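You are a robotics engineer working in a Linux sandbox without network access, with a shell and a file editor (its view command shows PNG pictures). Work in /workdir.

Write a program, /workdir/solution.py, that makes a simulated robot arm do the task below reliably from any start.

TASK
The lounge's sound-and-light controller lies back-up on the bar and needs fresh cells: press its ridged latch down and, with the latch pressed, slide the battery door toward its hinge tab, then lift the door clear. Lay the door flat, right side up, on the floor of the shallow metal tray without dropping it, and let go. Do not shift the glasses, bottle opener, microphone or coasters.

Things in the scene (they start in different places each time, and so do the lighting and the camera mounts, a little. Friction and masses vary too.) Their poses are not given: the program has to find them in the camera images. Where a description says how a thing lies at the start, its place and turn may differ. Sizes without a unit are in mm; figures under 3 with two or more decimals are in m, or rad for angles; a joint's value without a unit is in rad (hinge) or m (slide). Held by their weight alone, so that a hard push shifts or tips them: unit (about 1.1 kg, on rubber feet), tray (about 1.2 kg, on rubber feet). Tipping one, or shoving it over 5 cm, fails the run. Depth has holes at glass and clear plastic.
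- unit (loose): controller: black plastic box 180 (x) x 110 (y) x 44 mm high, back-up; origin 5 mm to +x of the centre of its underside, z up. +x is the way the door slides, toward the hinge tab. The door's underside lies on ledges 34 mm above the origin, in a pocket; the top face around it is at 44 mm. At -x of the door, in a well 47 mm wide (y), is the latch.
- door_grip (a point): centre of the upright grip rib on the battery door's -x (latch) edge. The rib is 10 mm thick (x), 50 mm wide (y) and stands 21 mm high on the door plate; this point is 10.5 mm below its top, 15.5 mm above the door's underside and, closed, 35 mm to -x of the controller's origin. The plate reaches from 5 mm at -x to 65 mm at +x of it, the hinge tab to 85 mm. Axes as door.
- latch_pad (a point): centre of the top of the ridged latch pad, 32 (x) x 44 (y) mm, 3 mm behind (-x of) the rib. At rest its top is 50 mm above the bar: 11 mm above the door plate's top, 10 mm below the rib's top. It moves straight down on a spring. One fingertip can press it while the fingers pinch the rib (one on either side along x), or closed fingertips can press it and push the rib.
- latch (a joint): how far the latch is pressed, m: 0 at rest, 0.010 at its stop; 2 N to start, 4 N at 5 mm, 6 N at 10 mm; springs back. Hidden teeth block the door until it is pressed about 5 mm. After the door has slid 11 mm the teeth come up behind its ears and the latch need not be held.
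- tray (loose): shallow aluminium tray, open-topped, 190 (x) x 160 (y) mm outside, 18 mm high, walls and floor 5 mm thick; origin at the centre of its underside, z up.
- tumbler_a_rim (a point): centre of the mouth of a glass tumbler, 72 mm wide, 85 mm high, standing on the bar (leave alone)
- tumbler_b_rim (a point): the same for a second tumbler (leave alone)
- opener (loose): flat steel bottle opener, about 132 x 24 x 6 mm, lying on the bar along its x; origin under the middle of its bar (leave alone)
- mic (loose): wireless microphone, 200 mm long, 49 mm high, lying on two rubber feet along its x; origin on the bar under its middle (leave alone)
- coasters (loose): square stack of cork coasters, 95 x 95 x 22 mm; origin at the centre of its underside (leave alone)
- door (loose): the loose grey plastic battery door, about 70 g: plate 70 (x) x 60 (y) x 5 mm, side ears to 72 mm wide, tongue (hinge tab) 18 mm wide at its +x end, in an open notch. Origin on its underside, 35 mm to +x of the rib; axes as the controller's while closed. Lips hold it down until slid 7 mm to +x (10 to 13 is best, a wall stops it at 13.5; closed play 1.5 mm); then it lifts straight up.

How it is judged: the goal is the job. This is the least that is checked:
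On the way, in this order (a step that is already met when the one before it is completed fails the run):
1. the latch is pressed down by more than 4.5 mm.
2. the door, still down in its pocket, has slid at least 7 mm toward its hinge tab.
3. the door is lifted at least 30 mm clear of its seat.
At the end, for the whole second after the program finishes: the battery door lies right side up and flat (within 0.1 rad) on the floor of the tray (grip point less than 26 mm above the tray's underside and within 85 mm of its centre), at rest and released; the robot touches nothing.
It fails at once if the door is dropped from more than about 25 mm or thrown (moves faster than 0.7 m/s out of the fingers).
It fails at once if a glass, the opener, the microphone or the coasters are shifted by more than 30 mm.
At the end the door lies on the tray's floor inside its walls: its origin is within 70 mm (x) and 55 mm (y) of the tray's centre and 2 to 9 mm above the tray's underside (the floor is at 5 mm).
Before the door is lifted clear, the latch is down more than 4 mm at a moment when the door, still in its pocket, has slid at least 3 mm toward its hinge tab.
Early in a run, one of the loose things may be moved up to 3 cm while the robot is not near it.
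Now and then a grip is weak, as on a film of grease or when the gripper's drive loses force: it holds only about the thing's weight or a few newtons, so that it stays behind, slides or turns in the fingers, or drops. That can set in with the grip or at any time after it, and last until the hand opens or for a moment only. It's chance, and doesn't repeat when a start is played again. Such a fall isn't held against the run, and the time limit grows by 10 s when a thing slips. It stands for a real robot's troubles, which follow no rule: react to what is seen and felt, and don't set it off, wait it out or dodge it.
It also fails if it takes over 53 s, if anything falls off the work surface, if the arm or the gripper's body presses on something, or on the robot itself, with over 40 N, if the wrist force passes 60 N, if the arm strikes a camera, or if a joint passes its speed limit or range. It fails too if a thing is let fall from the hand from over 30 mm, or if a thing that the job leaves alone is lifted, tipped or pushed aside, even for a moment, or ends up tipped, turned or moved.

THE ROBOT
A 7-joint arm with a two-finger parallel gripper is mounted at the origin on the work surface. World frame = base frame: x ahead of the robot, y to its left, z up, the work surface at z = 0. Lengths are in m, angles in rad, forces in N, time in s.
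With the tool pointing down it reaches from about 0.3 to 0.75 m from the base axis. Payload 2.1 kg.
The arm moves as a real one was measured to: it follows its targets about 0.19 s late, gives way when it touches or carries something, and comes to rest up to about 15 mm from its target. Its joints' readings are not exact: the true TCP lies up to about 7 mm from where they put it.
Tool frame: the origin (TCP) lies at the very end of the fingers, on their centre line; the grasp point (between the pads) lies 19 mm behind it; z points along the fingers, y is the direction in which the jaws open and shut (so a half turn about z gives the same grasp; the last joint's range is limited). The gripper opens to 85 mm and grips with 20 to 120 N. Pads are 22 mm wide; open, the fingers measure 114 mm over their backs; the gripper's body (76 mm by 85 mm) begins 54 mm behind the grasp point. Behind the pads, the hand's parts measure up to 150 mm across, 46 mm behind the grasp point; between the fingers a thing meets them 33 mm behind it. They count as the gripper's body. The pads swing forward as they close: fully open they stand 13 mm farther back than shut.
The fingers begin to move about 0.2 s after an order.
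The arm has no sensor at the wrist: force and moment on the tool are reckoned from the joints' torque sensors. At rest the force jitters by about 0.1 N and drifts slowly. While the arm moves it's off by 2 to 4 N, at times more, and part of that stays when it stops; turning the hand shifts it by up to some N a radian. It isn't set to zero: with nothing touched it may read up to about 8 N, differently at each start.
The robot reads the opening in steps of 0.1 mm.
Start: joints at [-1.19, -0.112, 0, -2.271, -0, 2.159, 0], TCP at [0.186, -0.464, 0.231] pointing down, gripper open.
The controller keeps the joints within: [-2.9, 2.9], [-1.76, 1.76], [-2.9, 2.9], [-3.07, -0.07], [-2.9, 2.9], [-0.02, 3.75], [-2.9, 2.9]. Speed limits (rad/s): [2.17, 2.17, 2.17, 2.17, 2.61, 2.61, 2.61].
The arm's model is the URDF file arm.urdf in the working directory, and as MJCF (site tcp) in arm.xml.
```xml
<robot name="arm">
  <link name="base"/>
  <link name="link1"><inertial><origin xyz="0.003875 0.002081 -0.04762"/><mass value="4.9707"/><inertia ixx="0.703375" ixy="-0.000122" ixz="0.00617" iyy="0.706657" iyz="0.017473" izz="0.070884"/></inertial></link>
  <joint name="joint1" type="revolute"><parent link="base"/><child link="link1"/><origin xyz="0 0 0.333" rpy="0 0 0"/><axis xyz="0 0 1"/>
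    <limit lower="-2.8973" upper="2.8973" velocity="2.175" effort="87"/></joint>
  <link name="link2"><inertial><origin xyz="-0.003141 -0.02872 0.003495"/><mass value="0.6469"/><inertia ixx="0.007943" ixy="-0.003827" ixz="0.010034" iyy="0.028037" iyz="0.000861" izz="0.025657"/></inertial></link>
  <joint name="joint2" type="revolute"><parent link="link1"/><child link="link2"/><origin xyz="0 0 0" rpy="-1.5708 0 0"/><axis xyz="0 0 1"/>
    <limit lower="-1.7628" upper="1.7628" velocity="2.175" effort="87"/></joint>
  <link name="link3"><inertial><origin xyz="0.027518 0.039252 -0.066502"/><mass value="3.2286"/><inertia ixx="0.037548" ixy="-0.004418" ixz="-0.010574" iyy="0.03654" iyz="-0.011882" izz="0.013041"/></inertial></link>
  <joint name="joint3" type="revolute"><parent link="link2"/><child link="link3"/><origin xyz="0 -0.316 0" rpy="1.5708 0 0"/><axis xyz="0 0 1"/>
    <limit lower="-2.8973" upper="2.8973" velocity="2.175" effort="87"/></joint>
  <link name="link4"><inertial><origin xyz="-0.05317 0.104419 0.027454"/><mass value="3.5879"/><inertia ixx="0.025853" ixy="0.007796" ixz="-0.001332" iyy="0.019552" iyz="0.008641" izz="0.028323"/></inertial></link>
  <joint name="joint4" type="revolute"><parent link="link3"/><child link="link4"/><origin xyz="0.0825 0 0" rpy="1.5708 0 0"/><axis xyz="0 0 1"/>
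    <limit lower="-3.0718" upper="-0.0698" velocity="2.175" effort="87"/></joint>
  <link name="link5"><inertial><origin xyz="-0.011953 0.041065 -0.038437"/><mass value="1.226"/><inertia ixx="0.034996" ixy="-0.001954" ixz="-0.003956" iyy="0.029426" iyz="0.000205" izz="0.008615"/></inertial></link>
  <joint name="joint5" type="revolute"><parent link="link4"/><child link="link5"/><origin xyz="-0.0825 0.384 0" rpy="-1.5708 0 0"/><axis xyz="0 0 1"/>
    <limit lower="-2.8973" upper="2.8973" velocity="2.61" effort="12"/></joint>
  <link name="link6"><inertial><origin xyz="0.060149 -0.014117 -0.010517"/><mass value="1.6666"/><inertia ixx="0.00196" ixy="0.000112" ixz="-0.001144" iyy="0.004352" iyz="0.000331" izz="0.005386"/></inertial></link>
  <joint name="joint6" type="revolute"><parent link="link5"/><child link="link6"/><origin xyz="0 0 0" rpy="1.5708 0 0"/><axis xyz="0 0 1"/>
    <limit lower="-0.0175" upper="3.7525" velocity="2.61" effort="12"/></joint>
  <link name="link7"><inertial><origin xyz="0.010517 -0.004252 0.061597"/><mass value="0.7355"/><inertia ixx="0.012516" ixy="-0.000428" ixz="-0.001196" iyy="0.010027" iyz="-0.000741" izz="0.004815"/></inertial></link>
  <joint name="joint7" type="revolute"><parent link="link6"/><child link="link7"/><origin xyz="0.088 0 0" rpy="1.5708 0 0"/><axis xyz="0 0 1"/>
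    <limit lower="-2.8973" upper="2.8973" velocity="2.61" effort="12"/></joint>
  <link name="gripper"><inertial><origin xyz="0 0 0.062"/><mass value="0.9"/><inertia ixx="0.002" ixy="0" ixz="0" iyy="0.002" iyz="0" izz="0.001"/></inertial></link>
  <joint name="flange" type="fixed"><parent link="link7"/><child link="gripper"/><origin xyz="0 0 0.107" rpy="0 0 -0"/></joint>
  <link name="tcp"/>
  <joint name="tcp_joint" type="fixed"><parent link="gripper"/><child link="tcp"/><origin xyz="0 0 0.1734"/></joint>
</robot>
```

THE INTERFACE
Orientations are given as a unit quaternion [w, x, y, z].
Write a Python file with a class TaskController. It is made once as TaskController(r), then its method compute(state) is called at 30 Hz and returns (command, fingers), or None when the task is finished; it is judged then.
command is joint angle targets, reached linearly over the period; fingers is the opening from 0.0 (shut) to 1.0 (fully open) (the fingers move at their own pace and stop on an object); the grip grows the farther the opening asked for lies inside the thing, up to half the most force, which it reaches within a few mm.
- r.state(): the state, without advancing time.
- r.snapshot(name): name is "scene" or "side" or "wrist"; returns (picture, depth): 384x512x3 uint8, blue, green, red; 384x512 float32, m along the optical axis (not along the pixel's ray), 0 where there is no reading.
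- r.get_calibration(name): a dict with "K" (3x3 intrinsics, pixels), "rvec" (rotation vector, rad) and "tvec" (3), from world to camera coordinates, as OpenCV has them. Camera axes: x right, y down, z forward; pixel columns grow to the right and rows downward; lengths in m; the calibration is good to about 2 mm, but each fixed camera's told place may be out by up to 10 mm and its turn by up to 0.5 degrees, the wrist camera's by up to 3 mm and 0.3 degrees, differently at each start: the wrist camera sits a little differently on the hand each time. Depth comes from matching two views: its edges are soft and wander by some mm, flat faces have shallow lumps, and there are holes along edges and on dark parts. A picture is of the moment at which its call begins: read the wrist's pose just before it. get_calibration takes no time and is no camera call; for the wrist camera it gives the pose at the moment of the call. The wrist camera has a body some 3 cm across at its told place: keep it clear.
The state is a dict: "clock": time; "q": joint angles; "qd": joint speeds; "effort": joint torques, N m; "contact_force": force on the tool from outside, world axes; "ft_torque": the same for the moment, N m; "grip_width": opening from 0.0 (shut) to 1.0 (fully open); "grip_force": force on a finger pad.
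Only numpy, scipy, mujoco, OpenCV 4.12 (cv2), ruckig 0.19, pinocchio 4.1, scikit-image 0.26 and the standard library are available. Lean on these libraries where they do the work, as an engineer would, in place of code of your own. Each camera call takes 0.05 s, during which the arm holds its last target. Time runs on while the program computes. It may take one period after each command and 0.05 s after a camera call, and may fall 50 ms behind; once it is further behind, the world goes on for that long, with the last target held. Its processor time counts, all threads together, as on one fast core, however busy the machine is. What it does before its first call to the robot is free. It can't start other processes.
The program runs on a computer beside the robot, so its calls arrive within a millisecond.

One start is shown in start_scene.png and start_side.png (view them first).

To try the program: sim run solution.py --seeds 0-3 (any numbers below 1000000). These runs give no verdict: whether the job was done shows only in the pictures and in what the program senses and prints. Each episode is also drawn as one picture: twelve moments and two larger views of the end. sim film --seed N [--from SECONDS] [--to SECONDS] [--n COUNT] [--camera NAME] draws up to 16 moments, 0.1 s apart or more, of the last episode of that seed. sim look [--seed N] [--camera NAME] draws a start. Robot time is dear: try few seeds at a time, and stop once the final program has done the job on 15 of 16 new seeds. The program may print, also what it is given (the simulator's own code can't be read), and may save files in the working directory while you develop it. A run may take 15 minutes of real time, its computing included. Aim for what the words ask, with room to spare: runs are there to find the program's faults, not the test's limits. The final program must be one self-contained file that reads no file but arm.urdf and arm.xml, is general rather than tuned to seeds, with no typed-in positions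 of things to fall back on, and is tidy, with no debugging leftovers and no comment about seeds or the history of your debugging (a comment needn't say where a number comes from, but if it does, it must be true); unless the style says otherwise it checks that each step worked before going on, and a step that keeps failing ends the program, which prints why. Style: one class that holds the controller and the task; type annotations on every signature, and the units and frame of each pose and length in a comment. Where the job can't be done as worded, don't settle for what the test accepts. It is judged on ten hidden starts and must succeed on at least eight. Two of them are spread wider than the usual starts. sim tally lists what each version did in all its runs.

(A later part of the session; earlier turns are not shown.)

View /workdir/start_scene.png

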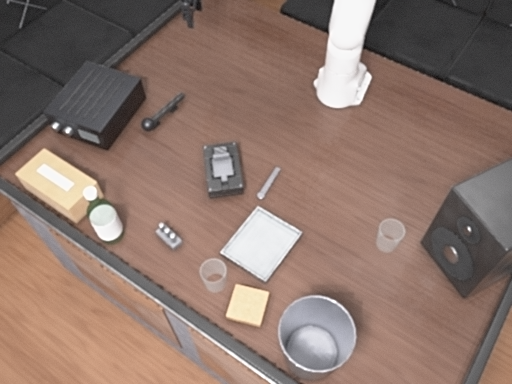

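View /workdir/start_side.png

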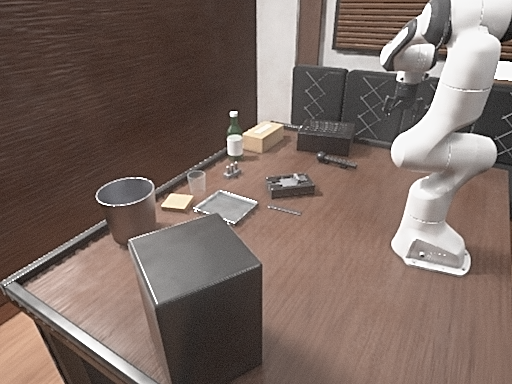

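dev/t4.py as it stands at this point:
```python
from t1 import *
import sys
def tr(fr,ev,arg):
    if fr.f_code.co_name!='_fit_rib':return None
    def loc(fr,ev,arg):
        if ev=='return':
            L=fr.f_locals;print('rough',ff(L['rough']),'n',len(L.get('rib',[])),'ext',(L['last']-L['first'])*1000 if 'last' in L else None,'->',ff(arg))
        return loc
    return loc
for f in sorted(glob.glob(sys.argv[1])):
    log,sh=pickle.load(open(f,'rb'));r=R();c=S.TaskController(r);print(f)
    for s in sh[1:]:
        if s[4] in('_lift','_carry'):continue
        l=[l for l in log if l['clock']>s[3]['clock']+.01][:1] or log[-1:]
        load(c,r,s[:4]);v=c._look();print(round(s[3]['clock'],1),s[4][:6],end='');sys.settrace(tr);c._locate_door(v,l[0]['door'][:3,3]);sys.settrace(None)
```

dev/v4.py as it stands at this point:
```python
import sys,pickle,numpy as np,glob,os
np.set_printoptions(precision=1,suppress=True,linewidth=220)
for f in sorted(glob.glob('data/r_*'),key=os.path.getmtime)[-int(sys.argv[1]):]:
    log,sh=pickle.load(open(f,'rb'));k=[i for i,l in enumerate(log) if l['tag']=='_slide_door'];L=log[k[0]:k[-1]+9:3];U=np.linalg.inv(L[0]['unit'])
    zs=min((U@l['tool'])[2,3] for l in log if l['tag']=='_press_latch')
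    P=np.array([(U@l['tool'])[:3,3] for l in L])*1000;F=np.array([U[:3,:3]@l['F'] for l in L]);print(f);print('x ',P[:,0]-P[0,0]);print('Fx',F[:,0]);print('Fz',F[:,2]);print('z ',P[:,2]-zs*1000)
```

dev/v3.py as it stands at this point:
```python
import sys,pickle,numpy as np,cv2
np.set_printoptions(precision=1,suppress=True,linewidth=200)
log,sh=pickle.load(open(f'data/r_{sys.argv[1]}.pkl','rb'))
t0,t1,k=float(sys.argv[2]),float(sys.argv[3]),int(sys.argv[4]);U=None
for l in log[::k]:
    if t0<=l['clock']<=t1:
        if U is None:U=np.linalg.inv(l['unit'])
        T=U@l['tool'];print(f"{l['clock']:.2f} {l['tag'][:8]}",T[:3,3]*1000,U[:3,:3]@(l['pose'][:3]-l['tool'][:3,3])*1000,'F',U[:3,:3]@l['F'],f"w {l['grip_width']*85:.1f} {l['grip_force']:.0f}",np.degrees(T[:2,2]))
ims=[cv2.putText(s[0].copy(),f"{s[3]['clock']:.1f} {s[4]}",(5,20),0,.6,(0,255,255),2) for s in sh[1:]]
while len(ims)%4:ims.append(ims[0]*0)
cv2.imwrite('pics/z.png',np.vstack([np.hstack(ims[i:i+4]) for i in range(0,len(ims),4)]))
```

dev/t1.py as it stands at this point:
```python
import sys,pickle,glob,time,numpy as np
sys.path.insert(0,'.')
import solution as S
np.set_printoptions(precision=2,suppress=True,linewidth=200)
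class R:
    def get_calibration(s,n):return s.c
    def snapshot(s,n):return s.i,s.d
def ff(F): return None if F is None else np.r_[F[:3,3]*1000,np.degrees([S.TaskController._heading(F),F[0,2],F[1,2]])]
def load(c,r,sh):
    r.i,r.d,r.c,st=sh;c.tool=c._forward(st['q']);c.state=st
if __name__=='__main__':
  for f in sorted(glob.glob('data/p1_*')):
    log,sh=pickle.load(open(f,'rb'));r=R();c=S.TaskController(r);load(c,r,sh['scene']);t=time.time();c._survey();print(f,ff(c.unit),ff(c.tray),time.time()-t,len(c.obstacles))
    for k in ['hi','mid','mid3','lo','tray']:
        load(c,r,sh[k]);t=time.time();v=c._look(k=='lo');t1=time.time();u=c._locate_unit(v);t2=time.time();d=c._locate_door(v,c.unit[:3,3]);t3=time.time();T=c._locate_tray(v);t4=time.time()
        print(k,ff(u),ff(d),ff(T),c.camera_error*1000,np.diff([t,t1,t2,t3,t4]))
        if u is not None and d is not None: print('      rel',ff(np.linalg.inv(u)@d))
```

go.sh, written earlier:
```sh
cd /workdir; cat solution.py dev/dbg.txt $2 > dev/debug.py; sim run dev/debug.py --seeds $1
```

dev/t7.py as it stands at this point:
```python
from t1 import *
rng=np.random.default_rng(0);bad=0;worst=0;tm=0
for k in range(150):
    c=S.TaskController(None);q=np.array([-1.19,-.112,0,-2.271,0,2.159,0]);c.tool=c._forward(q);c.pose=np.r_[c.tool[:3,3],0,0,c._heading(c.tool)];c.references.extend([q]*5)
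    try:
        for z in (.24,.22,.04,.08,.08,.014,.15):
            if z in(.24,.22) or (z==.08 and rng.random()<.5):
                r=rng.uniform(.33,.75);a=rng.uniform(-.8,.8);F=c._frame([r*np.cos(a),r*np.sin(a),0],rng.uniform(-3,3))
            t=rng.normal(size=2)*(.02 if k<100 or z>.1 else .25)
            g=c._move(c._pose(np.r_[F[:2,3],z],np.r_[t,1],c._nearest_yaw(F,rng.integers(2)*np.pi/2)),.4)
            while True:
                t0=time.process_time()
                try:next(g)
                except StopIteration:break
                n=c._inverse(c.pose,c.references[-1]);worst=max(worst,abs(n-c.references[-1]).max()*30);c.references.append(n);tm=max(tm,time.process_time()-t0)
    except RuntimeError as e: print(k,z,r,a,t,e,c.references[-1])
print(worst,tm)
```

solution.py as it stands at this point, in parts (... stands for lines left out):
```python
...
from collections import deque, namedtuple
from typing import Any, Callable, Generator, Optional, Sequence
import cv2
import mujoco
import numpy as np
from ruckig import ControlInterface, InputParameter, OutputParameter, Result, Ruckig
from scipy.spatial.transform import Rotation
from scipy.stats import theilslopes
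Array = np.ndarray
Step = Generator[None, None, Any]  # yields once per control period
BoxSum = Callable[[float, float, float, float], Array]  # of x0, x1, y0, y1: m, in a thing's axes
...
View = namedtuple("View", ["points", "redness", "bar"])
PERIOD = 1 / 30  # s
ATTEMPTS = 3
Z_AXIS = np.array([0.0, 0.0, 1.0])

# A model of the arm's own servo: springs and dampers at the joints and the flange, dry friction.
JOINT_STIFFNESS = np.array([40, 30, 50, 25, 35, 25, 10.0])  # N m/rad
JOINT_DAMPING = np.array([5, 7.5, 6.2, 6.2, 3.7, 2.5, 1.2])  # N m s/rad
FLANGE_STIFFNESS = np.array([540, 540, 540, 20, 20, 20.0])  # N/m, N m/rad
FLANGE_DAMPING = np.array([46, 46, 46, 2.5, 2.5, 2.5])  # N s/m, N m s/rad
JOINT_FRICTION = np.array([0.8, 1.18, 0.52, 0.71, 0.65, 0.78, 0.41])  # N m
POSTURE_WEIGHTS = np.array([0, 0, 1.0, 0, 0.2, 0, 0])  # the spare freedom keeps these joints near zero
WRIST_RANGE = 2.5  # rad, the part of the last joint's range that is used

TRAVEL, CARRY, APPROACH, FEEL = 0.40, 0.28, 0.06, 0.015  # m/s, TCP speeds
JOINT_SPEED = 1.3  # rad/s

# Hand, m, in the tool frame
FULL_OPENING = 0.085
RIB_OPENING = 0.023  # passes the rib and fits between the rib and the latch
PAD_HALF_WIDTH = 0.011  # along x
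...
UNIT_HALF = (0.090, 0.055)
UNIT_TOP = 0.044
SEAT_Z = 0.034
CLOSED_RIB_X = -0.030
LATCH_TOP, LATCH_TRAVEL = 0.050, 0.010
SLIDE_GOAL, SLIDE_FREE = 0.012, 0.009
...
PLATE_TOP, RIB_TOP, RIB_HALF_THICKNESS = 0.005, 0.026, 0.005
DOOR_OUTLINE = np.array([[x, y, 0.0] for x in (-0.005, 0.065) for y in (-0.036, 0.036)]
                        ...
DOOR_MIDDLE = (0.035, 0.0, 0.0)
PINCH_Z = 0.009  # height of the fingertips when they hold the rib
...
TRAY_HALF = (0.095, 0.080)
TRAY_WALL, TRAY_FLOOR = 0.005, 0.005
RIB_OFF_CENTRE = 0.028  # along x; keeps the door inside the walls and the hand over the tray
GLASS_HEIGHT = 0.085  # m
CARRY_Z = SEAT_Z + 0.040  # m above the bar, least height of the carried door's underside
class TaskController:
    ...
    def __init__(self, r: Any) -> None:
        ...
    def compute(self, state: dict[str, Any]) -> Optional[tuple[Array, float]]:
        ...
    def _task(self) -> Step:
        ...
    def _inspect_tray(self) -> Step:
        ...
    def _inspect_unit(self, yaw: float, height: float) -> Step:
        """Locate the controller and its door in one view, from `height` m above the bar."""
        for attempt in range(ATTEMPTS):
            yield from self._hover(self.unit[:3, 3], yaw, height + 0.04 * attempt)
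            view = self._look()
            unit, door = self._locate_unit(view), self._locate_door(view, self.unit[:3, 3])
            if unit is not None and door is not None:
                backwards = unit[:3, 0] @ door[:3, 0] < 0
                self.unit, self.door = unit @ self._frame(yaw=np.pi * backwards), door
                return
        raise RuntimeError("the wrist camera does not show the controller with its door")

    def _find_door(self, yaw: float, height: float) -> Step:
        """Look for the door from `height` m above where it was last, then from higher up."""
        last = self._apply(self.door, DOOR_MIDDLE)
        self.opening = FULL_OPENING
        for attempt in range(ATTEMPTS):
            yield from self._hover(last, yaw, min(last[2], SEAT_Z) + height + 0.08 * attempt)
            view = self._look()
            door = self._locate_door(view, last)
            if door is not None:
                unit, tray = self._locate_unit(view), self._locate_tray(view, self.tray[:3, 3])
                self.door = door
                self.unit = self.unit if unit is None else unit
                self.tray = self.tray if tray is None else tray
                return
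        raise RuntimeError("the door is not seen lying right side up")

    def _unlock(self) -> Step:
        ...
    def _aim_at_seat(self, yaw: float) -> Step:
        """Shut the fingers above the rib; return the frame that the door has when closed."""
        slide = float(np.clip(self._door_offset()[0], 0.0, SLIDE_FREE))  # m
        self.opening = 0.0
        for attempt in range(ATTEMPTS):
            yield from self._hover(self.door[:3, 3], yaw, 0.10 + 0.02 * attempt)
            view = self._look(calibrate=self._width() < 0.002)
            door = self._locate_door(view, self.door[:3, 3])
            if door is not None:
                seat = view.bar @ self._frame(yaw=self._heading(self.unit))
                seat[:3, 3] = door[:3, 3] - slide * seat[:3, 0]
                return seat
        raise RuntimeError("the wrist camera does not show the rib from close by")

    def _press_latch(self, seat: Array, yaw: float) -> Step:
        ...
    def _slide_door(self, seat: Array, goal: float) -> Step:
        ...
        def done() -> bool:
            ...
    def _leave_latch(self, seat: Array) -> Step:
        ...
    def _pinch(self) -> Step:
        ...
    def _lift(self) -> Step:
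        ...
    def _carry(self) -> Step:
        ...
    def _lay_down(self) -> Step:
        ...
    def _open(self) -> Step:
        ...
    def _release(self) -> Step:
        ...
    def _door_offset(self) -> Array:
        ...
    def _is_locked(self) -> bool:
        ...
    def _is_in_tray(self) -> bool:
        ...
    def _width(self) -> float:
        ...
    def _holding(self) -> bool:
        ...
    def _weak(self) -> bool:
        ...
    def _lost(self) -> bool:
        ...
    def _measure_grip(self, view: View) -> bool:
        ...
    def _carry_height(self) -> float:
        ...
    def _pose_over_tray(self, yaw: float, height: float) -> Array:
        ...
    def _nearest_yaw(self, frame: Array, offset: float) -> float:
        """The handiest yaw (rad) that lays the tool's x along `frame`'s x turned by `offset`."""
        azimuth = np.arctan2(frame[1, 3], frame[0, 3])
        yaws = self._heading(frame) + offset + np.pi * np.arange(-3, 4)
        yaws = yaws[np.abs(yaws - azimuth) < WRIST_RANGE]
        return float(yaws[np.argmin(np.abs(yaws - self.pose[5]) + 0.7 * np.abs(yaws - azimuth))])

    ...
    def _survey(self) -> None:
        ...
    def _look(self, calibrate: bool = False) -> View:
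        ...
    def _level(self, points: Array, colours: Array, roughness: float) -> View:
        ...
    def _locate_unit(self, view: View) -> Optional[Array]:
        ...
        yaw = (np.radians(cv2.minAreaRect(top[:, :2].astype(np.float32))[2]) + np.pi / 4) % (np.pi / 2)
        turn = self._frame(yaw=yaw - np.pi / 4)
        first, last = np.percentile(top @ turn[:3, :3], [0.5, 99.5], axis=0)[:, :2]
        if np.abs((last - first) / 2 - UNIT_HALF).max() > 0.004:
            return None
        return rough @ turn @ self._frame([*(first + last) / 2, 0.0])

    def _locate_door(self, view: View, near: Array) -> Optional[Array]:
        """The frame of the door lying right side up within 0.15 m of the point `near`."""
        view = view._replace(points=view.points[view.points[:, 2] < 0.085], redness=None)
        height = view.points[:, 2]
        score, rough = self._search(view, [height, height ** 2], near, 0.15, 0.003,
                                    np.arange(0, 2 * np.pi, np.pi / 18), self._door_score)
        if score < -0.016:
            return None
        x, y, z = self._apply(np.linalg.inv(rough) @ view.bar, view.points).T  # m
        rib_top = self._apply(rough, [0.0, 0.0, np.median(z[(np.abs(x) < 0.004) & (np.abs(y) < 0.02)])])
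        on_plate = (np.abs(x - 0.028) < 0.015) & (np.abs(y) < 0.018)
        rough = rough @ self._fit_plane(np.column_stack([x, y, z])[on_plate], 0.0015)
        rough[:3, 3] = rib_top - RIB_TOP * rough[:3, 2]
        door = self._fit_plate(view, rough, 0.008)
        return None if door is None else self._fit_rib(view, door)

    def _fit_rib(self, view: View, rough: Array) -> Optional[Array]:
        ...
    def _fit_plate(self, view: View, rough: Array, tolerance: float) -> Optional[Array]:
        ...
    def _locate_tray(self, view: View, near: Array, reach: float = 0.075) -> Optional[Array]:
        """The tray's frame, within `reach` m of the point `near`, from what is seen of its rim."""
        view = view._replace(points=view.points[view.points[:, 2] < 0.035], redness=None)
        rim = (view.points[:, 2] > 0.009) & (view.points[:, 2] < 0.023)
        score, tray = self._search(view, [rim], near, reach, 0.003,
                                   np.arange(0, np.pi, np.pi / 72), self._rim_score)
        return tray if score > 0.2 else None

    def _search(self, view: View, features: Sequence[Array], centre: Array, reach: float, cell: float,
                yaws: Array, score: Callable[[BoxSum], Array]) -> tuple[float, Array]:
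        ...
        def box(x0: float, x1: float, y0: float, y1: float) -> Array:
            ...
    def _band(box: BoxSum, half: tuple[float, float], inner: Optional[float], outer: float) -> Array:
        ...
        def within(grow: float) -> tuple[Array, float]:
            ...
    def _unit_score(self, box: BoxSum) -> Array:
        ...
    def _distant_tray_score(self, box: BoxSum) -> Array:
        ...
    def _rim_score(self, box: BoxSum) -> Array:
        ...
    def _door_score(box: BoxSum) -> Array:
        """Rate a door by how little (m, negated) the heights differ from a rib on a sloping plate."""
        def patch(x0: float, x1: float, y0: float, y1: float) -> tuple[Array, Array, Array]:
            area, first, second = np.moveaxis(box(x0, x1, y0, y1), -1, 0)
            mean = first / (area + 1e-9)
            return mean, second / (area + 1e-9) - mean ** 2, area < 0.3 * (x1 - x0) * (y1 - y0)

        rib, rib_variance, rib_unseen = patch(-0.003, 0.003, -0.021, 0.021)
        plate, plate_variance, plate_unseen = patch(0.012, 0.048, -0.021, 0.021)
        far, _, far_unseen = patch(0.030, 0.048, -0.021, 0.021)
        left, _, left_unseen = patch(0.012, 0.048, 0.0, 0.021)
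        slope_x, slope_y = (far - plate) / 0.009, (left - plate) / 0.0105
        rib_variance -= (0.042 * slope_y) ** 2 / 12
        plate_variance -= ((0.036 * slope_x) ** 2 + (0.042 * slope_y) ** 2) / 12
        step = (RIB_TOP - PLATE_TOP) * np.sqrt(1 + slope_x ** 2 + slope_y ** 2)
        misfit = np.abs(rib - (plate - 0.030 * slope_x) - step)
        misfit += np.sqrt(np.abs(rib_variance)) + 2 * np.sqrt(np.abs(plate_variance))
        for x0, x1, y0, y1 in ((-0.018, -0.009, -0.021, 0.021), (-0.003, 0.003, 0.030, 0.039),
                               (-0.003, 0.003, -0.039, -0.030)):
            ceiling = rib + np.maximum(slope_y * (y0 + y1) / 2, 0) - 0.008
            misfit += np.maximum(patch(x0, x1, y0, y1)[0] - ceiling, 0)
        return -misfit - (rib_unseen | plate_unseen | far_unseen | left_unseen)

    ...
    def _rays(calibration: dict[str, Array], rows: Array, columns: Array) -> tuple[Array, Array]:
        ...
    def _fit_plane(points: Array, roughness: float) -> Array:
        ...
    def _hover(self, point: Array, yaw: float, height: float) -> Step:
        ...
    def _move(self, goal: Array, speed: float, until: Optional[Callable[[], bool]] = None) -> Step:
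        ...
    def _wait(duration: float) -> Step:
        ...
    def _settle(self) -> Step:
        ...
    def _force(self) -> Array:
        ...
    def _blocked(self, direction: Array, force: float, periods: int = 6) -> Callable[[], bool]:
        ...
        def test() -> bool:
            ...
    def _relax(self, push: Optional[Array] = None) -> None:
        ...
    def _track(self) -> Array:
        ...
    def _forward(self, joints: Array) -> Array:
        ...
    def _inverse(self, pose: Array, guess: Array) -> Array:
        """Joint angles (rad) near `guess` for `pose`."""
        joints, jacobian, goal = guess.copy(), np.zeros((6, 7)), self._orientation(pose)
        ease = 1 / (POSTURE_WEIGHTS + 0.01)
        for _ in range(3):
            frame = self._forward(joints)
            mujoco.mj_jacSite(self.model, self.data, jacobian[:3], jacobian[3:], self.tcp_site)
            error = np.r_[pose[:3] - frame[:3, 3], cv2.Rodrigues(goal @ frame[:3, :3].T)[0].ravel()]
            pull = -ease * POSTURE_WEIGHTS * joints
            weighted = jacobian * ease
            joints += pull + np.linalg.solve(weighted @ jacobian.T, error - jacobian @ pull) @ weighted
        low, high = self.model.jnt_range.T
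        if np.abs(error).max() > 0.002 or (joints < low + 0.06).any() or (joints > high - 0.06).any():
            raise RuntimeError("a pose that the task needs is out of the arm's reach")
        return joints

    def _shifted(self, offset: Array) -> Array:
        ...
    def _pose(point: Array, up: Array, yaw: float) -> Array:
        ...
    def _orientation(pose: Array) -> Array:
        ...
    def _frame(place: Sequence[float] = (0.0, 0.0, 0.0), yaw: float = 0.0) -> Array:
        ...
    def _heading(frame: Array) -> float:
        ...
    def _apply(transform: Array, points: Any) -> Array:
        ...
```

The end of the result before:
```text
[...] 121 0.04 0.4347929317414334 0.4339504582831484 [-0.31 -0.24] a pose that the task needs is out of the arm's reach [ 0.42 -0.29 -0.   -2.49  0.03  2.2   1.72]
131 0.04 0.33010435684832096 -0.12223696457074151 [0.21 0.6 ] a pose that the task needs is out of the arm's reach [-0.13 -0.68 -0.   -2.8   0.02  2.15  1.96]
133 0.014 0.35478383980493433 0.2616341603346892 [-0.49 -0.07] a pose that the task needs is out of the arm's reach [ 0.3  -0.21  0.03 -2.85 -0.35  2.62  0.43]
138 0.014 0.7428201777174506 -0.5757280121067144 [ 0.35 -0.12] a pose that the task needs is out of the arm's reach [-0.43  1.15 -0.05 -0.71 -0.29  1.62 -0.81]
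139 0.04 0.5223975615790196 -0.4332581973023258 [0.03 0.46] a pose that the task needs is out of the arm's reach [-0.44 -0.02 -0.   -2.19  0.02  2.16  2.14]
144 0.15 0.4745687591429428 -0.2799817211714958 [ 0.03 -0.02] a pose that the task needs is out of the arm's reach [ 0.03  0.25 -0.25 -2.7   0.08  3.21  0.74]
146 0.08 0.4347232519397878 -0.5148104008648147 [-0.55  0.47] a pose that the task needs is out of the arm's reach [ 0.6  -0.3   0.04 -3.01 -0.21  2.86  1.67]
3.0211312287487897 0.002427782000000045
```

```bash
cd /workdir; python - <<'E'
s=open('solution.py').read()
def rep(a,b):
    global s
    assert s.count(a)==1,a
    s=s.replace(a,b)
rep("""        ease = 1 / (POSTURE_WEIGHTS + 0.01)
        for _ in range(3):""","""        ease = 1 / (POSTURE_WEIGHTS + 0.3)
        for _ in range(20):""")
rep("""            joints += pull + np.linalg.solve(weighted @ jacobian.T, error - jacobian @ pull) @ weighted
""","""            step = pull + np.linalg.solve(weighted @ jacobian.T, error - jacobian @ pull) @ weighted
            joints += step
            if np.abs(step).max() < 1e-4:
                break
""")
open('solution.py','w').write(s)
s=open('dev/t7.py').read().replace("print(worst,tm)","    if worst>1.5:print('fast',k,worst)\n    worst=0\nprint(tm)").replace("process_time","perf_counter")
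open('dev/t7.py','w').write(s)
E
OMP_NUM_THREADS=1 python dev/t7.py
```

```text
13 0.08 0.347059375986553 -0.48955607215873087 [-0.01  0.02] a pose that the task needs is out of the arm's reach [ 0.77 -0.07  0.   -2.69 -0.05  2.63  1.59]
100 0.08 0.7468712264108301 -0.1758265205073789 [ 0.65 -0.43] a pose that the task needs is out of the arm's reach [-0.09  0.22  0.01 -2.27  0.26  2.28  1.64]
fast 101 3.1431856158026465
104 0.08 0.37317154724297485 0.1738564152221057 [-0.23  0.02] a pose that the task needs is out of the arm's reach [-0.67 -0.07 -0.01 -2.69  0.49  2.5  -0.75]
fast 110 1.6904173444462605
113 0.014 0.6502304915760098 0.31184676850506476 [0.64 0.29] a pose that the task needs is out of the arm's reach [ 0.25  0.47  0.03 -1.93  0.19  2.49 -0.54]
116 0.04 0.36712216325578656 -0.29878203036027995 [-0.3   0.13] a pose that the task needs is out of the arm's reach [-0.28 -0.52  0.   -2.69 -0.03  2.18  0.63]
120 0.08 0.3342791379337419 0.7817020646100754 [-0.06 -0.31] a pose that the task needs is out of the arm's reach [ 0.68 -0.2  -0.03 -2.83  0.41  2.48  0.51]
127 0.04 0.4692180216960783 -0.3260697048095258 [-0.4  -0.26] a pose that the task needs is out of the arm's reach [-0.32 -0.18  0.   -2.37 -0.    2.18 -2.02]
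138 0.04 0.41110732079054374 0.3133260383424885 [-0.52  0.04] a pose that the task needs is out of the arm's reach [ 0.31 -0.37 -0.   -2.57  0.01  2.2   1.22]
fast 145 46.83359632095567
0.0070692950000648125
```

```bash
cd /workdir; python - <<'E'
s=open('solution.py').read()
def between(a,b,new):
    global s
    i=s.index(a);j=s.index(b,i);s=s[:i]+new+s[j:]
between("POSTURE_WEIGHTS = ","WRIST_RANGE","JOINT_SHARES = np.array([1, 1, 0.1, 1, 0.5, 1, 1])  # how readily the inverse kinematics moves each\n")
between("        ease = 1 /","        low, high =",'''        for _ in range(10):
            frame = self._forward(joints)
            turn = Rotation.from_matrix(goal @ frame[:3, :3].T).as_rotvec()
            error = np.r_[pose[:3] - frame[:3, 3], turn]
            if np.abs(error).max() < 1e-6:
                break
            mujoco.mj_jacSite(self.model, self.data, jacobian[:3], jacobian[3:], self.tcp_site)
            weighted = jacobian * JOINT_SHARES
            joints += np.linalg.solve(weighted @ jacobian.T, error) @ weighted
''')
s=s.replace("np.abs(error).max() > 0.002 or","np.abs(error).max() > 1e-4 or")
open('solution.py','w').write(s)
E
OMP_NUM_THREADS=1 python dev/t7.py
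```

```text
13 0.08 0.347059375986553 -0.48955607215873087 [-0.01  0.02] a pose that the task needs is out of the arm's reach [ 0.58 -0.07  0.19 -2.69 -0.02  2.63  1.57]
100 0.08 0.7468712264108301 -0.1758265205073789 [ 0.65 -0.43] a pose that the task needs is out of the arm's reach [-0.25  0.22  0.17 -2.27  0.22  2.29  1.67]
104 0.08 0.37317154724297485 0.1738564152221057 [-0.23  0.02] a pose that the task needs is out of the arm's reach [-0.73 -0.07  0.05 -2.69  0.5   2.5  -0.75]
fast 110 1.689332303837017
113 0.014 0.6502304915760098 0.31184676850506476 [0.64 0.29] a pose that the task needs is out of the arm's reach [ 0.1   0.47  0.19 -1.94  0.07  2.5  -0.47]
116 0.04 0.36712216325578656 -0.29878203036027995 [-0.3   0.13] a pose that the task needs is out of the arm's reach [-0.37 -0.53  0.09 -2.69  0.02  2.18  0.59]
120 0.08 0.3342791379337419 0.7817020646100754 [-0.06 -0.31] a pose that the task needs is out of the arm's reach [ 0.53 -0.2   0.13 -2.83  0.45  2.47  0.48]
127 0.04 0.4692180216960783 -0.3260697048095258 [-0.4  -0.26] a pose that the task needs is out of the arm's reach [-0.42 -0.18  0.09 -2.37  0.02  2.18 -2.03]
138 0.04 0.41110732079054374 0.3133260383424885 [-0.52  0.04] a pose that the task needs is out of the arm's reach [ 0.11 -0.38  0.19 -2.57  0.1   2.2   1.15]
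fast 145 1.840874969523485
0.008059595999839075
```

```bash
cd /workdir; bash dev/go.sh 7 dev/drop.txt | cut -c1-150; sim run solution.py --seeds 1000-1007
```

```text
seed 7: ran (40.16 s, 0.34 s of it while the program computed)
  peaks (forces smoothed over 0.04 s; joint_speed as a share of its limit): {'wrist_N': 15.27, 'joint_speed': 0.51}
  printed:
    id 415_-245 [ 415.8 -245.8    0.   150.     0.     0. ] [472.5 213.5   0.   10.    0.    0. ]
    3.0 _inspect_tray   [0.634]
    5.2 _inspect_unit  unit [ 432.7 -262.9    3.7  -27.8   -0.1    1.3] off [-1.1 -0.   0.6] [0.79, -0.004]
    7.3 _aim_at_seat  cam [1.9 1.2 0. ] [-0.009, -0.007]
    11.6 _press_latch True cam [ 1.9  1.2 -0.7] F [0.7 1.4 5.2] 
    13.5 _slide_door   F [-5.2  4.4  8.6] 
    14.7 _leave_latch   
    16.7 _inspect_unit  unit [ 431.3 -257.3    2.   -27.9    0.1    1.3] off [13.2  0.5  0.3] [0.703, -0.003]
    20.2 _pinch True  grip [ -0.1   0.    9.3 -90.    0.   -0. ] w 8.4 f 61 
    21.4 _lift True  grip [ -0.1   0.    8.3 -90.   -0.2  -0.1] w 8.4 f 60 
    The door has slipped from the fingers.
    22.8 _carry False door in tray [-137.3 -343.5   69.9  -33.6    1.3    0.3] tray [485.8 195.    4.   12.5  -1.1   0.7] grip [ -0.1   0.    8.3 -90.
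    23.8 _release   
    25.2 _find_door  door in tray [-157.1 -398.5   30.2  -35.6  -27.2  -21.6] tray [485.8 195.    4.   12.5  -1.1   0.7] [-0.005, 0.733, 0.0]
    The door does not lie flat in the tray yet.
    26.4 _find_door  door in tray [-158.7 -396.    28.7  -33.6  -26.4  -22.5] tray [485.8 195.    4.   12.5  -1.1   0.7] [-0.005, 0.704, 0.0]
    30.1 _pinch True  grip [  0.2   0.   13.  -94.    0.2  -0.4] w 8.0 f 60 
    31.5 _lift True  grip [  0.1   0.   16.4 -94.    1.6  -0.2] w 8.0 f 58 
    34.0 _carry True door in tray [-22.8  -3.7  74.    4.    1.5   0.2] tray [478.6 199.5   3.3  12.5  -1.    0.7] grip [  0.1   0.   16.4 -94.    1.6
    36.6 _lay_down   F [-0.7  0.6  5.1] [-27.1  -0.    5.4   4.   -0.1   0. ] 
    37.5 _release   
    38.7 _find_door  door in tray [-25.6   1.6   5.5   0.2   0.2   0. ] tray [479.9 193.6   2.4  12.5  -1.    1. ] [-0.003, 0.0, 0.641]
    The door lies in the tray after 38.7 s.
seed 7 drawn, picture: /workdir/pics/film_56_7.png
1 run
seed 1000: ran (29.52 s, 0.19 s of it while the program computed)
  peaks (forces smoothed over 0.04 s; joint_speed as a share of its limit): {'wrist_N': 14.93, 'joint_speed': 0.5}
  printed:
    The door lies in the tray after 28.2 s.
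seed 1001: ran (26.62 s, 0.19 s of it while the program computed)
  peaks (forces smoothed over 0.04 s; joint_speed as a share of its limit): {'wrist_N': 12.82, 'joint_speed': 0.5}
  printed:
    The door lies in the tray after 25.3 s.
seed 1002: ran (29.32 s, 0.19 s of it while the program computed)
  peaks (forces smoothed over 0.04 s; joint_speed as a share of its limit): {'wrist_N': 14.31, 'joint_speed': 0.5}
  printed:
    The door lies in the tray after 28.0 s.
seed 1003: ran (27.66 s, 0.19 s of it while the program computed)
  peaks (forces smoothed over 0.04 s; joint_speed as a share of its limit): {'wrist_N': 13.34, 'joint_speed': 0.5}
  printed:
    The door lies in the tray after 26.3 s.
seed 1004: ran (27.03 s, 0.17 s of it while the program computed)
  peaks (forces smoothed over 0.04 s; joint_speed as a share of its limit): {'wrist_N': 14.7, 'joint_speed': 0.5}
  printed:
    The door lies in the tray after 25.7 s.
seed 1005: ran (27.41 s, 0.14 s of it while the program computed)
  peaks (forces smoothed over 0.04 s; joint_speed as a share of its limit): {'wrist_N': 12.98, 'joint_speed': 0.5}
  printed:
    The door lies in the tray after 26.1 s.
seed 1006: ran (29.23 s, 0.2 s of it while the program computed)
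  peaks (forces smoothed over 0.04 s; joint_speed as a share of its limit): {'wrist_N': 12.89, 'joint_speed': 0.52}
  printed:
    The door lies in the tray after 27.9 s.
seed 1007: ran (28.41 s, 0.17 s of it while the program computed)
  peaks (forces smoothed over 0.04 s; joint_speed as a share of its limit): {'wrist_N': 13.13, 'joint_speed': 0.51}
  printed:
    The door lies in the tray after 27.1 s.
seed 1000 drawn, picture: /workdir/pics/film_64_1000.png
seed 1001 drawn, picture: /workdir/pics/film_64_1001.png
seed 1002 drawn, picture: /workdir/pics/film_64_1002.png
seed 1003 drawn, picture: /workdir/pics/film_64_1003.png
seed 1004 drawn, picture: /workdir/pics/film_64_1004.png
seed 1005 drawn, picture: /workdir/pics/film_64_1005.png
seed 1006 drawn, picture: /workdir/pics/film_64_1006.png
seed 1007 drawn, picture: /workdir/pics/film_64_1007.png
8 run
```

```bash
cd /workdir; python dev/t4.py 'data/r_415*' | head -5;python dev/t4.py 'data/r_*' | grep aim| cut -c1-12,60-; python dev/v4.py 1; python dev/v3.py 415_-245 0 0 1 >/dev/null
```

View /workdir/pics/z.png

```text
data/r_415_-245.pkl
3.0 _inspe5.2 _insperough [ 408.05 -249.2    37.87  -30.      0.1     1.05] n 141 ext [ 8.62 42.04] -> [ 405.1  -247.7    37.85  -29.07    0.1     1.05]
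6.5 _aim_a7.3 _aim_arough [ 408.09 -242.31   37.25  -29.99   -0.53    0.97] n 359 ext [ 9.69 45.16] -> [ 406.66 -243.92   37.26  -26.94   -0.53    0.97]
16.7 _insperough [ 412.82 -249.28   36.74  -29.99   -0.28    1.06] n 361 ext [ 9.18 45.25] -> [ 414.87 -249.46   36.75  -28.39   -0.28    1.06]
25.2 _find_rough [ 417.61 -224.64   41.77  -15.34  -22.66  -26.08] n 127 ext [10.11 43.81] -> [ 416.77 -228.77   39.    -22.68  -22.66  -26.08]
6.5 _aim_a7.  -0.53    0.97] n 359 ext [ 9.69 45.16] -> [ 406.66 -243.92   37.26  -26.94   -0.53    0.97]
3.1 _aim_aro 0.73] n 442 ext [ 9.39 45.47] -> [ 411.39 -249.15   35.72  -20.95   -0.43    0.73]
5.6 _aim_aro n 462 ext [ 9.46 44.38] -> [451.21 242.84  39.19 -12.    -0.94   0.61]
4.0 _aim_aro n 472 ext [ 9.53 45.11] -> [507.4  187.56  36.6  -49.48  -0.61   1.08]
8.9 _aim_aro 1.5 ] n 462 ext [ 9.63 44.  ] -> [ 513.35 -248.38   39.34    9.33   -0.42    1.5 ]
5.4 _aim_aro n 466 ext [10.18 44.06] -> [566.61 116.49  36.38 -42.95  -0.81   0.83]
data/r_415_-245.pkl
x  [ 0.  -0.   0.   0.1  0.1  0.2  0.3  0.4  0.6  2.1  4.6  6.8  8.2  9.4 11.  12.7 14.6 16.3 18.  19.5 19.7 19.2]
Fx [-0.   0.1 -0.1 -1.1 -1.6 -2.5 -3.3 -3.8 -4.7 -4.8 -5.2 -5.  -5.3 -5.3 -5.8 -5.6 -5.4 -5.3 -5.3 -5.1 -5.6 -0.1]
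Fz [5.3 5.3 5.4 5.3 5.3 5.7 5.8 5.9 6.1 6.1 6.1 6.5 6.9 6.8 6.6 6.7 7.  6.8 6.8 6.8 7.1 6.9]
z  [3.2 3.2 3.2 2.8 2.2 1.8 1.5 1.2 0.9 0.9 1.3 1.4 1.2 1.  1.1 1.3 1.4 1.6 1.7 1.8 1.8 1.5]
```

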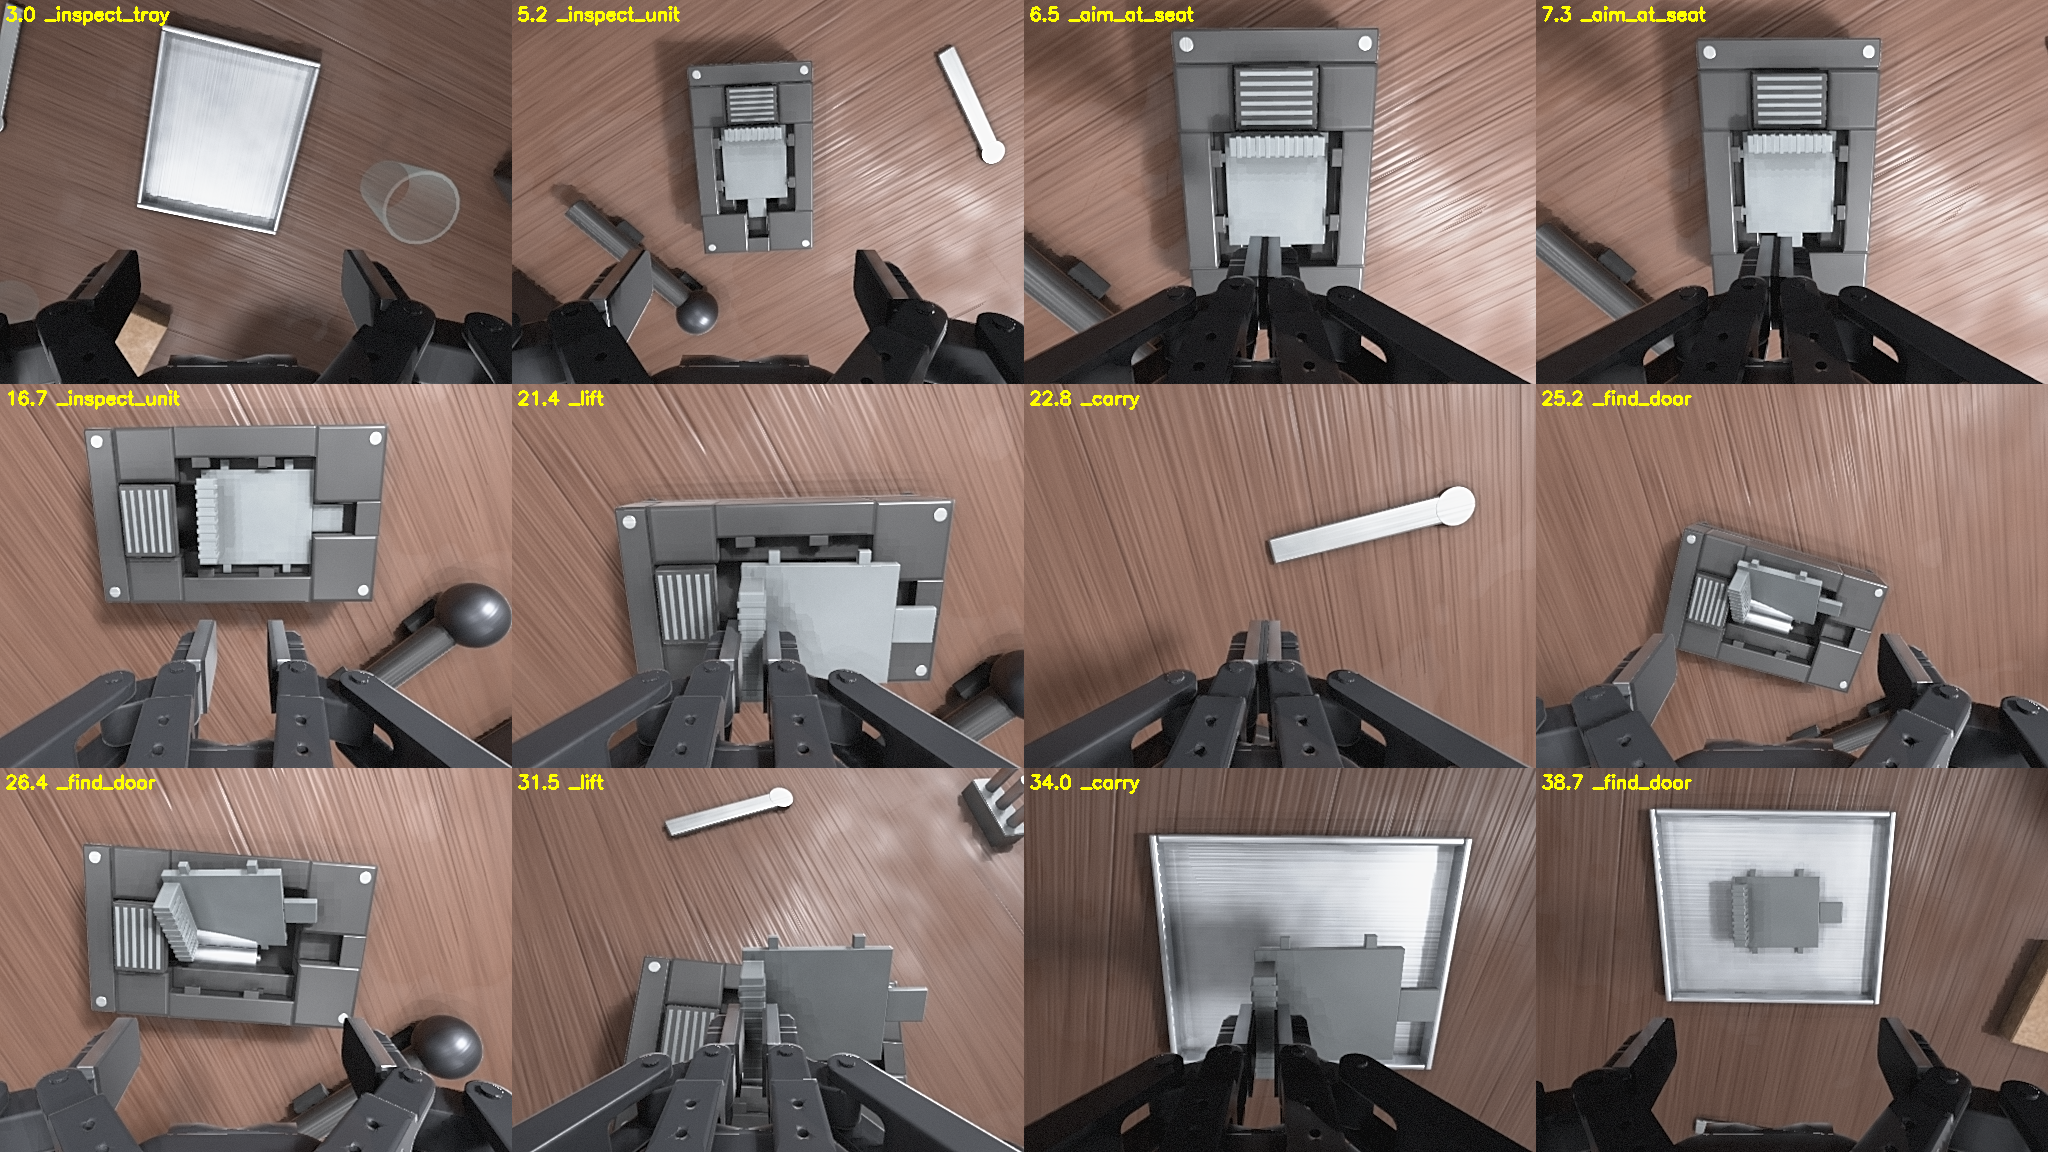

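```bash
cd /workdir; cp data/r_415_-245.pkl keep/d_415b.pkl; cat > dev/t8.py <<'E'
from t1 import *
for f in sorted(glob.glob('data/r_*')+glob.glob('keep/d*')):
    log,sh=pickle.load(open(f,'rb'));r=R();c=S.TaskController(r);print(f)
    for s in sh[1:]:
        if s[4] in('_lift','_carry','_inspect_tray'):continue
        l=([l for l in log if l['clock']>s[3]['clock']+.01][:1] or log[-1:])[0];D=l['door'] if l['door'][0,3] else l['unit']
        load(c,r,s[:4]);v=c._look();res=[]
        def se(view,feat,near,reach,cell,yaws,sc):
            al=sorted([S.TaskController._search(c,view,feat,near,reach,cell,[y],sc) for y in yaws],key=lambda a:-a[0])
            good=[a for a in al if np.linalg.norm((a[1]-D)[:2,3])<.02 and a[1][:3,0]@D[:3,0]>.85];bad=[a for a in al if not any(a is g for g in good)]
            res.extend([good[0][0]*1000 if good else np.nan,bad[0][0]*1000,*ff(np.linalg.inv(D)@bad[0][1])[[0,1,3]]]);return al[0]
        c._search=se;d=c._locate_door(v,D[:3,3]);print('  ',s[4][:6],np.array(res),d is not None)
E
python dev/t8.py
```

```text
data/r_415_-245.pkl
   _inspe [ -5.65 -12.19 124.58 -44.42  49.07] True
   _aim_a [  -9.69   -7.92  111.35 -168.06  -10.93] False
   _aim_a [  -7.27  -15.94   89.94 -185.24  -20.93] True
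   _inspe [ -3.73 -20.49  35.85  43.59 -71.36] True
   _find_ [ -7.52 -16.94 -15.27 -74.6  105.54] True
   _find_ [ -6.31 -18.68 -15.3  -31.01  20.13] True
   _find_ [ -3.94  -6.84  -6.26  -5.71 177.3 ] True
data/r_435_-267.pkl
   _inspe [  -5.07  -13.45  121.17 -131.49  -88.32] True
   _aim_a [  -9.95  -12.23  115.29 -134.5   -88.32] True
   _inspe [ -2.9  -17.67 -34.78 -98.6  121.33] True
   _find_ [ -3.72 -15.82 -68.08 -66.47 -47.17] True
   _find_ [ -2.64 -14.85  11.21 -77.35 -27.84] True
   _find_ [ -4.34  -7.74  -0.29  -3.01 174.97] True
data/r_474_234.pkl
   _inspe [ -3.69 -15.09 117.97 -48.51  41.07] True
   _aim_a [ -9.26 -22.09  33.42 -44.86 111.06] True
   _inspe [ -3.99 -16.4   21.02  53.34 111.35] True
   _find_ [ -2.37 -12.97  -3.5   22.61  24.23] True
   _find_ [ -3.16 -12.13  -6.03  24.67 165.28] True
   _find_ [ -3.9   -7.08  -5.03   9.58 174.03] True
data/r_511_172.pkl
   _inspe [ -4.56 -16.97 124.32 -43.53  49.67] True
   _aim_a [  -6.    -20.54   36.04   46.74 -110.32] True
   _inspe [ -4.39 -21.06  34.37 -44.91  69.47] True
   _find_ [ -4.94  -7.64  -4.83   9.68 173.05] True
data/r_541_-242.pkl
   _inspe [  -5.15  -14.68  -90.99 -180.09  -68.85] True
   _aim_a [ -9.99 -21.82  74.14 -95.48 101.15] True
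   _inspe [  -2.95  -20.52   -9.66 -104.82   81.5 ] True
   _find_ [  -4.25   -7.07   -5.6    -6.35 -176.38] True
   _find_ [  -3.5    -7.12   -2.71   -6.15 -177.26] True
   _find_ [  -3.11   -6.97    0.11   -3.   -177.57] True
   _find_ [  -3.03   -7.15   -2.73   -6.14 -177.39] True
   _find_ [ -3.05  -7.54  -0.    -3.01 179.68] True
data/r_584_99.pkl
   _inspe [  -6.28  -14.02   84.93  126.24 -113.69] True
   _aim_a [  -7.45  -13.52   69.88  129.6  -113.69] True
   _inspe [ -4.1  -19.71  74.55 102.06 -67.54] True
   _find_ [ -4.46 -12.02  -5.19  13.58 165.33] True
   _find_ [ -4.34 -10.84  58.08  99.77 125.3 ] True
   _find_ [  -3.42   -7.36    0.01    2.94 -179.04] True
keep/d_415_-245.pkl
   _inspe [ -5.63 -12.56 123.98 -45.6   48.43] True
   _aim_a [  -9.26  -11.58  113.51 -163.8   -11.57] True
   _inspe [  -3.69  -19.61   24.47 -105.67  107.79] True
   _find_ [   nan  -5.03  11.89 -74.36  11.29] False
   _find_ [  -5.    -14.52   64.63 -177.9   155.2 ] True
   _find_ [ -4.03 -11.78 -16.32 -20.89  20.84] True
   _find_ [ -3.3  -12.3  -16.28 -20.86  20.81] True
   _find_ [ -6.15 -12.53 -15.91 -26.69  20.78] True
keep/d_415b.pkl
   _inspe [ -5.65 -12.19 124.58 -44.42  49.07] True
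   _aim_a [  -9.69   -7.92  111.35 -168.06  -10.93] False
   _aim_a [  -7.27  -15.94   89.94 -185.24  -20.93] True
   _inspe [ -3.73 -20.49  35.85  43.59 -71.36] True
   _find_ [ -7.52 -16.94 -15.27 -74.6  105.54] True
   _find_ [ -6.31 -18.68 -15.3  -31.01  20.13] True
   _find_ [ -3.94  -6.84  -6.26  -5.71 177.3 ] True
keep/d_435_-267.pkl
   _inspe [  -5.07  -13.45  121.17 -131.49  -88.32] True
   _aim_a [  -9.95  -12.23  115.29 -134.5   -88.32] True
   _inspe [ -2.9  -17.67 -34.78 -98.6  121.33] True
   _find_ [ -3.72 -15.82 -68.08 -66.47 -47.17] True
   _find_ [ -2.64 -14.85  11.21 -77.35 -27.84] True
   _find_ [ -4.34  -7.74  -0.29  -3.01 174.97] True
keep/d_474_234.pkl
   _inspe [ -5.78 -17.43 125.88 -45.87  54.33] True
   _aim_a [  -7.67  -22.39   35.62   49.44 -105.67] True
   _inspe [  -4.    -18.41  -73.12   51.32 -138.62] True
   _find_ [  -5.35   -6.23   -6.17    8.89 -178.96] True
   _find_ [  -4.19   -6.72   -6.02   -0.01 -179.84] True
   _find_ [  -4.17   -7.38   -3.24    2.72 -174.98] True
keep/d_541_-242.pkl
   _inspe [ -5.22 -10.89 122.18 -50.37  50.45] True
   _aim_a [  -7.1   -20.66   40.13   49.42 -109.55] True
   _inspe [  -2.82  -20.88  -28.96 -101.03   70.77] True
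   _find_ [   nan  -2.57  -8.36 -58.18   3.61] True
   _find_ [ -5.55 -11.21  30.39 -62.4   85.34] True
   _find_ [ -2.19 -16.59  25.97 -66.14 112.6 ] True
   _find_ [  -2.76   -7.82   -2.96   -9.01 -179.82] True
keep/d_584_99.pkl
   _inspe [  -6.02  -12.4    87.86  123.92 -115.04] True
   _aim_a [  -7.41  -13.78   72.9   127.63 -115.04] True
   _inspe [ -3.64 -15.75  73.65 104.79 -67.71] True
   _find_ [ -4.25 -15.52  35.6   65.83 -81.51] True
   _find_ [ -3.33 -10.74  26.04  65.19 -80.65] True
   _find_ [  -3.32   -6.92    0.      3.   -179.33] True
```

```bash
cd /workdir; python - <<'E'
s=open('solution.py').read()
def rep(a,b):
    global s
    assert s.count(a)==1,a
    s=s.replace(a,b)
rep("""        return -misfit - (rib_unseen""","""        for y0, y1 in ((0.033, 0.045), (-0.045, -0.033)):  # unlike a floor, the plate ends at its sides
            beside, variance, _ = patch(0.012, 0.048, y0, y1)
            offset = np.sqrt((beside - plate - slope_y * (y0 + y1) / 2) ** 2 + np.abs(variance))
            misfit += 1.5 * np.maximum(0.003 - offset, 0)
        return -misfit - (rib_unseen""")
rep('''near: Array) -> Optional[Array]:
        """The frame of the door lying right side up within 0.15 m of the point `near`."""''','''near: Array, reach: float) -> Optional[Array]:
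        """The frame of the door lying right side up within `reach` m of the point `near`."""''')
rep("""near, 0.15, 0.003,
                                    np.arange(0, 2 * np.pi, np.pi / 18)""","""near, reach, 0.003,
                                    np.arange(0, 2 * np.pi, np.pi / 30)""")
rep("self._locate_door(view, self.unit[:3, 3])","self._locate_door(view, self.unit[:3, 3], 0.09)")
rep("self._locate_door(view, last)","self._locate_door(view, last, 0.15)")
rep("self._locate_door(view, self.door[:3, 3])","self._locate_door(view, self.door[:3, 3], 0.045)")
rep("""        if (np.abs(last - first - [0.009, 0.046]) > [0.005, 0.010]).any():""".replace("0.010","0.013"),"""        size = [*(last - first), np.median(rib[:, 2])]  # m
        if (np.abs(np.subtract(size, [0.009, 0.046, RIB_TOP])) > [0.005, 0.013, 0.003]).any():""")
open('solution.py','w').write(s)
E
sed -i 's/c._locate_door(v,D\[:3,3\])/c._locate_door(v,D[:3,3],.15)/' dev/t8.py; python dev/t8.py | cut -c1-30,50-
```

```text
data/r_415_-245.pkl
   _inspe [  -5.65  -10.88  103] True
   _aim_a [  -9.69   -9.23  103] False
   _aim_a [  -7.27  -14.2   103] True
   _inspe [ -3.49 -18.19 -70.6ue
   _find_ [ -6.68 -14.92   3.9ue
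   _find_ [ -4.8  -15.77 -13.6ue
   _find_ [ -3.9  -13.59  -5.9ue
data/r_435_-267.pkl
   _inspe [  -4.42  -12.9   102] True
   _aim_a [  -9.57  -12.26  112] True
   _inspe [  -3.28  -15.91  187] True
   _find_ [  -2.92  -13.77  -29] True
   _find_ [ -2.45 -12.78   4.2ue
   _find_ [ -3.86 -14.42   1.0ue
data/r_474_234.pkl
   _inspe [ -3.4  -11.63 120.6ue
   _aim_a [ -8.39 -21.21  63.0ue
   _inspe [ -3.99 -15.89  21.9ue
   _find_ [-2.34 -4.75 -1.9  2
   _find_ [ -3.32 -15.83  -6.6ue
   _find_ [ -3.27 -13.61  -5.6ue
data/r_511_172.pkl
   _inspe [ -4.29 -16.06 121.5ue
   _aim_a [ -5.96 -20.64  34.5ue
   _inspe [  -4.51  -20.55  -73] True
   _find_ [ -4.21 -13.75  -1.9ue
data/r_541_-242.pkl
   _inspe [  -4.85  -12.13  -95] True
   _aim_a [ -9.48 -21.74  89.9ue
   _inspe [ -2.92 -17.78 106.0ue
   _find_ [  -3.76   -9.82   -8] True
   _find_ [  -3.24  -10.48   -6] True
   _find_ [  -3.12  -10.38    7] True
   _find_ [  -2.78  -10.54   -9] True
   _find_ [ -3.16 -13.41  -0.7ue
data/r_584_99.pkl
   _inspe [ -5.21 -16.35 125.4ue
   _aim_a [  -6.88  -16.78   79] True
   _inspe [ -3.75 -19.75  15.9ue
   _find_ [ -4.33  -8.74  -6.3ue
   _find_ [ -3.92 -10.84  58.0ue
   _find_ [  -3.62  -12.8     4] True
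keep/d_415_-245.pkl
   _inspe [ -5.63  -9.64 122.2ue
   _aim_a [  -8.12  -12.27  107] True
   _inspe [ -3.42 -19.61 104.1ue
   _find_ [   nan  -4.98  11.2lse
   _find_ [ -4.09 -14.95  65.7ue
   _find_ [ -3.23 -14.81 -16.0ue
   _find_ [ -3.15 -14.93 -17.5ue
   _find_ [ -5.08 -16.51 -15.3ue
keep/d_415b.pkl
   _inspe [  -5.65  -10.88  103] True
   _aim_a [  -9.69   -9.23  103] False
   _aim_a [  -7.27  -14.2   103] True
   _inspe [ -3.49 -18.19 -70.6ue
   _find_ [ -6.68 -14.92   3.9ue
   _find_ [ -4.8  -15.77 -13.6ue
   _find_ [ -3.9  -13.59  -5.9ue
keep/d_435_-267.pkl
   _inspe [  -4.42  -12.9   102] True
   _aim_a [  -9.57  -12.26  112] True
   _inspe [  -3.28  -15.91  187] True
   _find_ [  -2.92  -13.77  -29] True
   _find_ [ -2.45 -12.78   4.2ue
   _find_ [ -3.86 -14.42   1.0ue
keep/d_474_234.pkl
   _inspe [ -5.51 -10.05 123.1ue
   _aim_a [ -6.56 -21.35  34.6ue
   _inspe [  -4.11  -18.41  -72] True
   _find_ [ -5.37 -10.5   -4.5ue
   _find_ [ -4.13 -13.61  -6.0ue
   _find_ [ -3.63 -13.68  -5.7ue
keep/d_541_-242.pkl
   _inspe [ -5.43 -10.89 122.1ue
   _aim_a [ -6.83 -20.78  90.9ue
   _inspe [ -2.88 -22.25 105.8ue
   _find_ [   nan  -3.33  -6.3ue
   _find_ [ -5.99 -10.01  27.3ue
   _find_ [ -2.32 -16.59  25.9ue
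   _find_ [ -2.78 -13.53  -0.6ue
keep/d_584_99.pkl
   _inspe [ -4.9  -11.02 123.8ue
   _aim_a [  -7.27  -17.96   84] True
   _inspe [ -3.35 -13.51  78.9ue
   _find_ [ -4.12 -15.38  43.1ue
   _find_ [ -3.52 -10.74  26.0ue
   _find_ [  -3.55  -13.19    3] True
```

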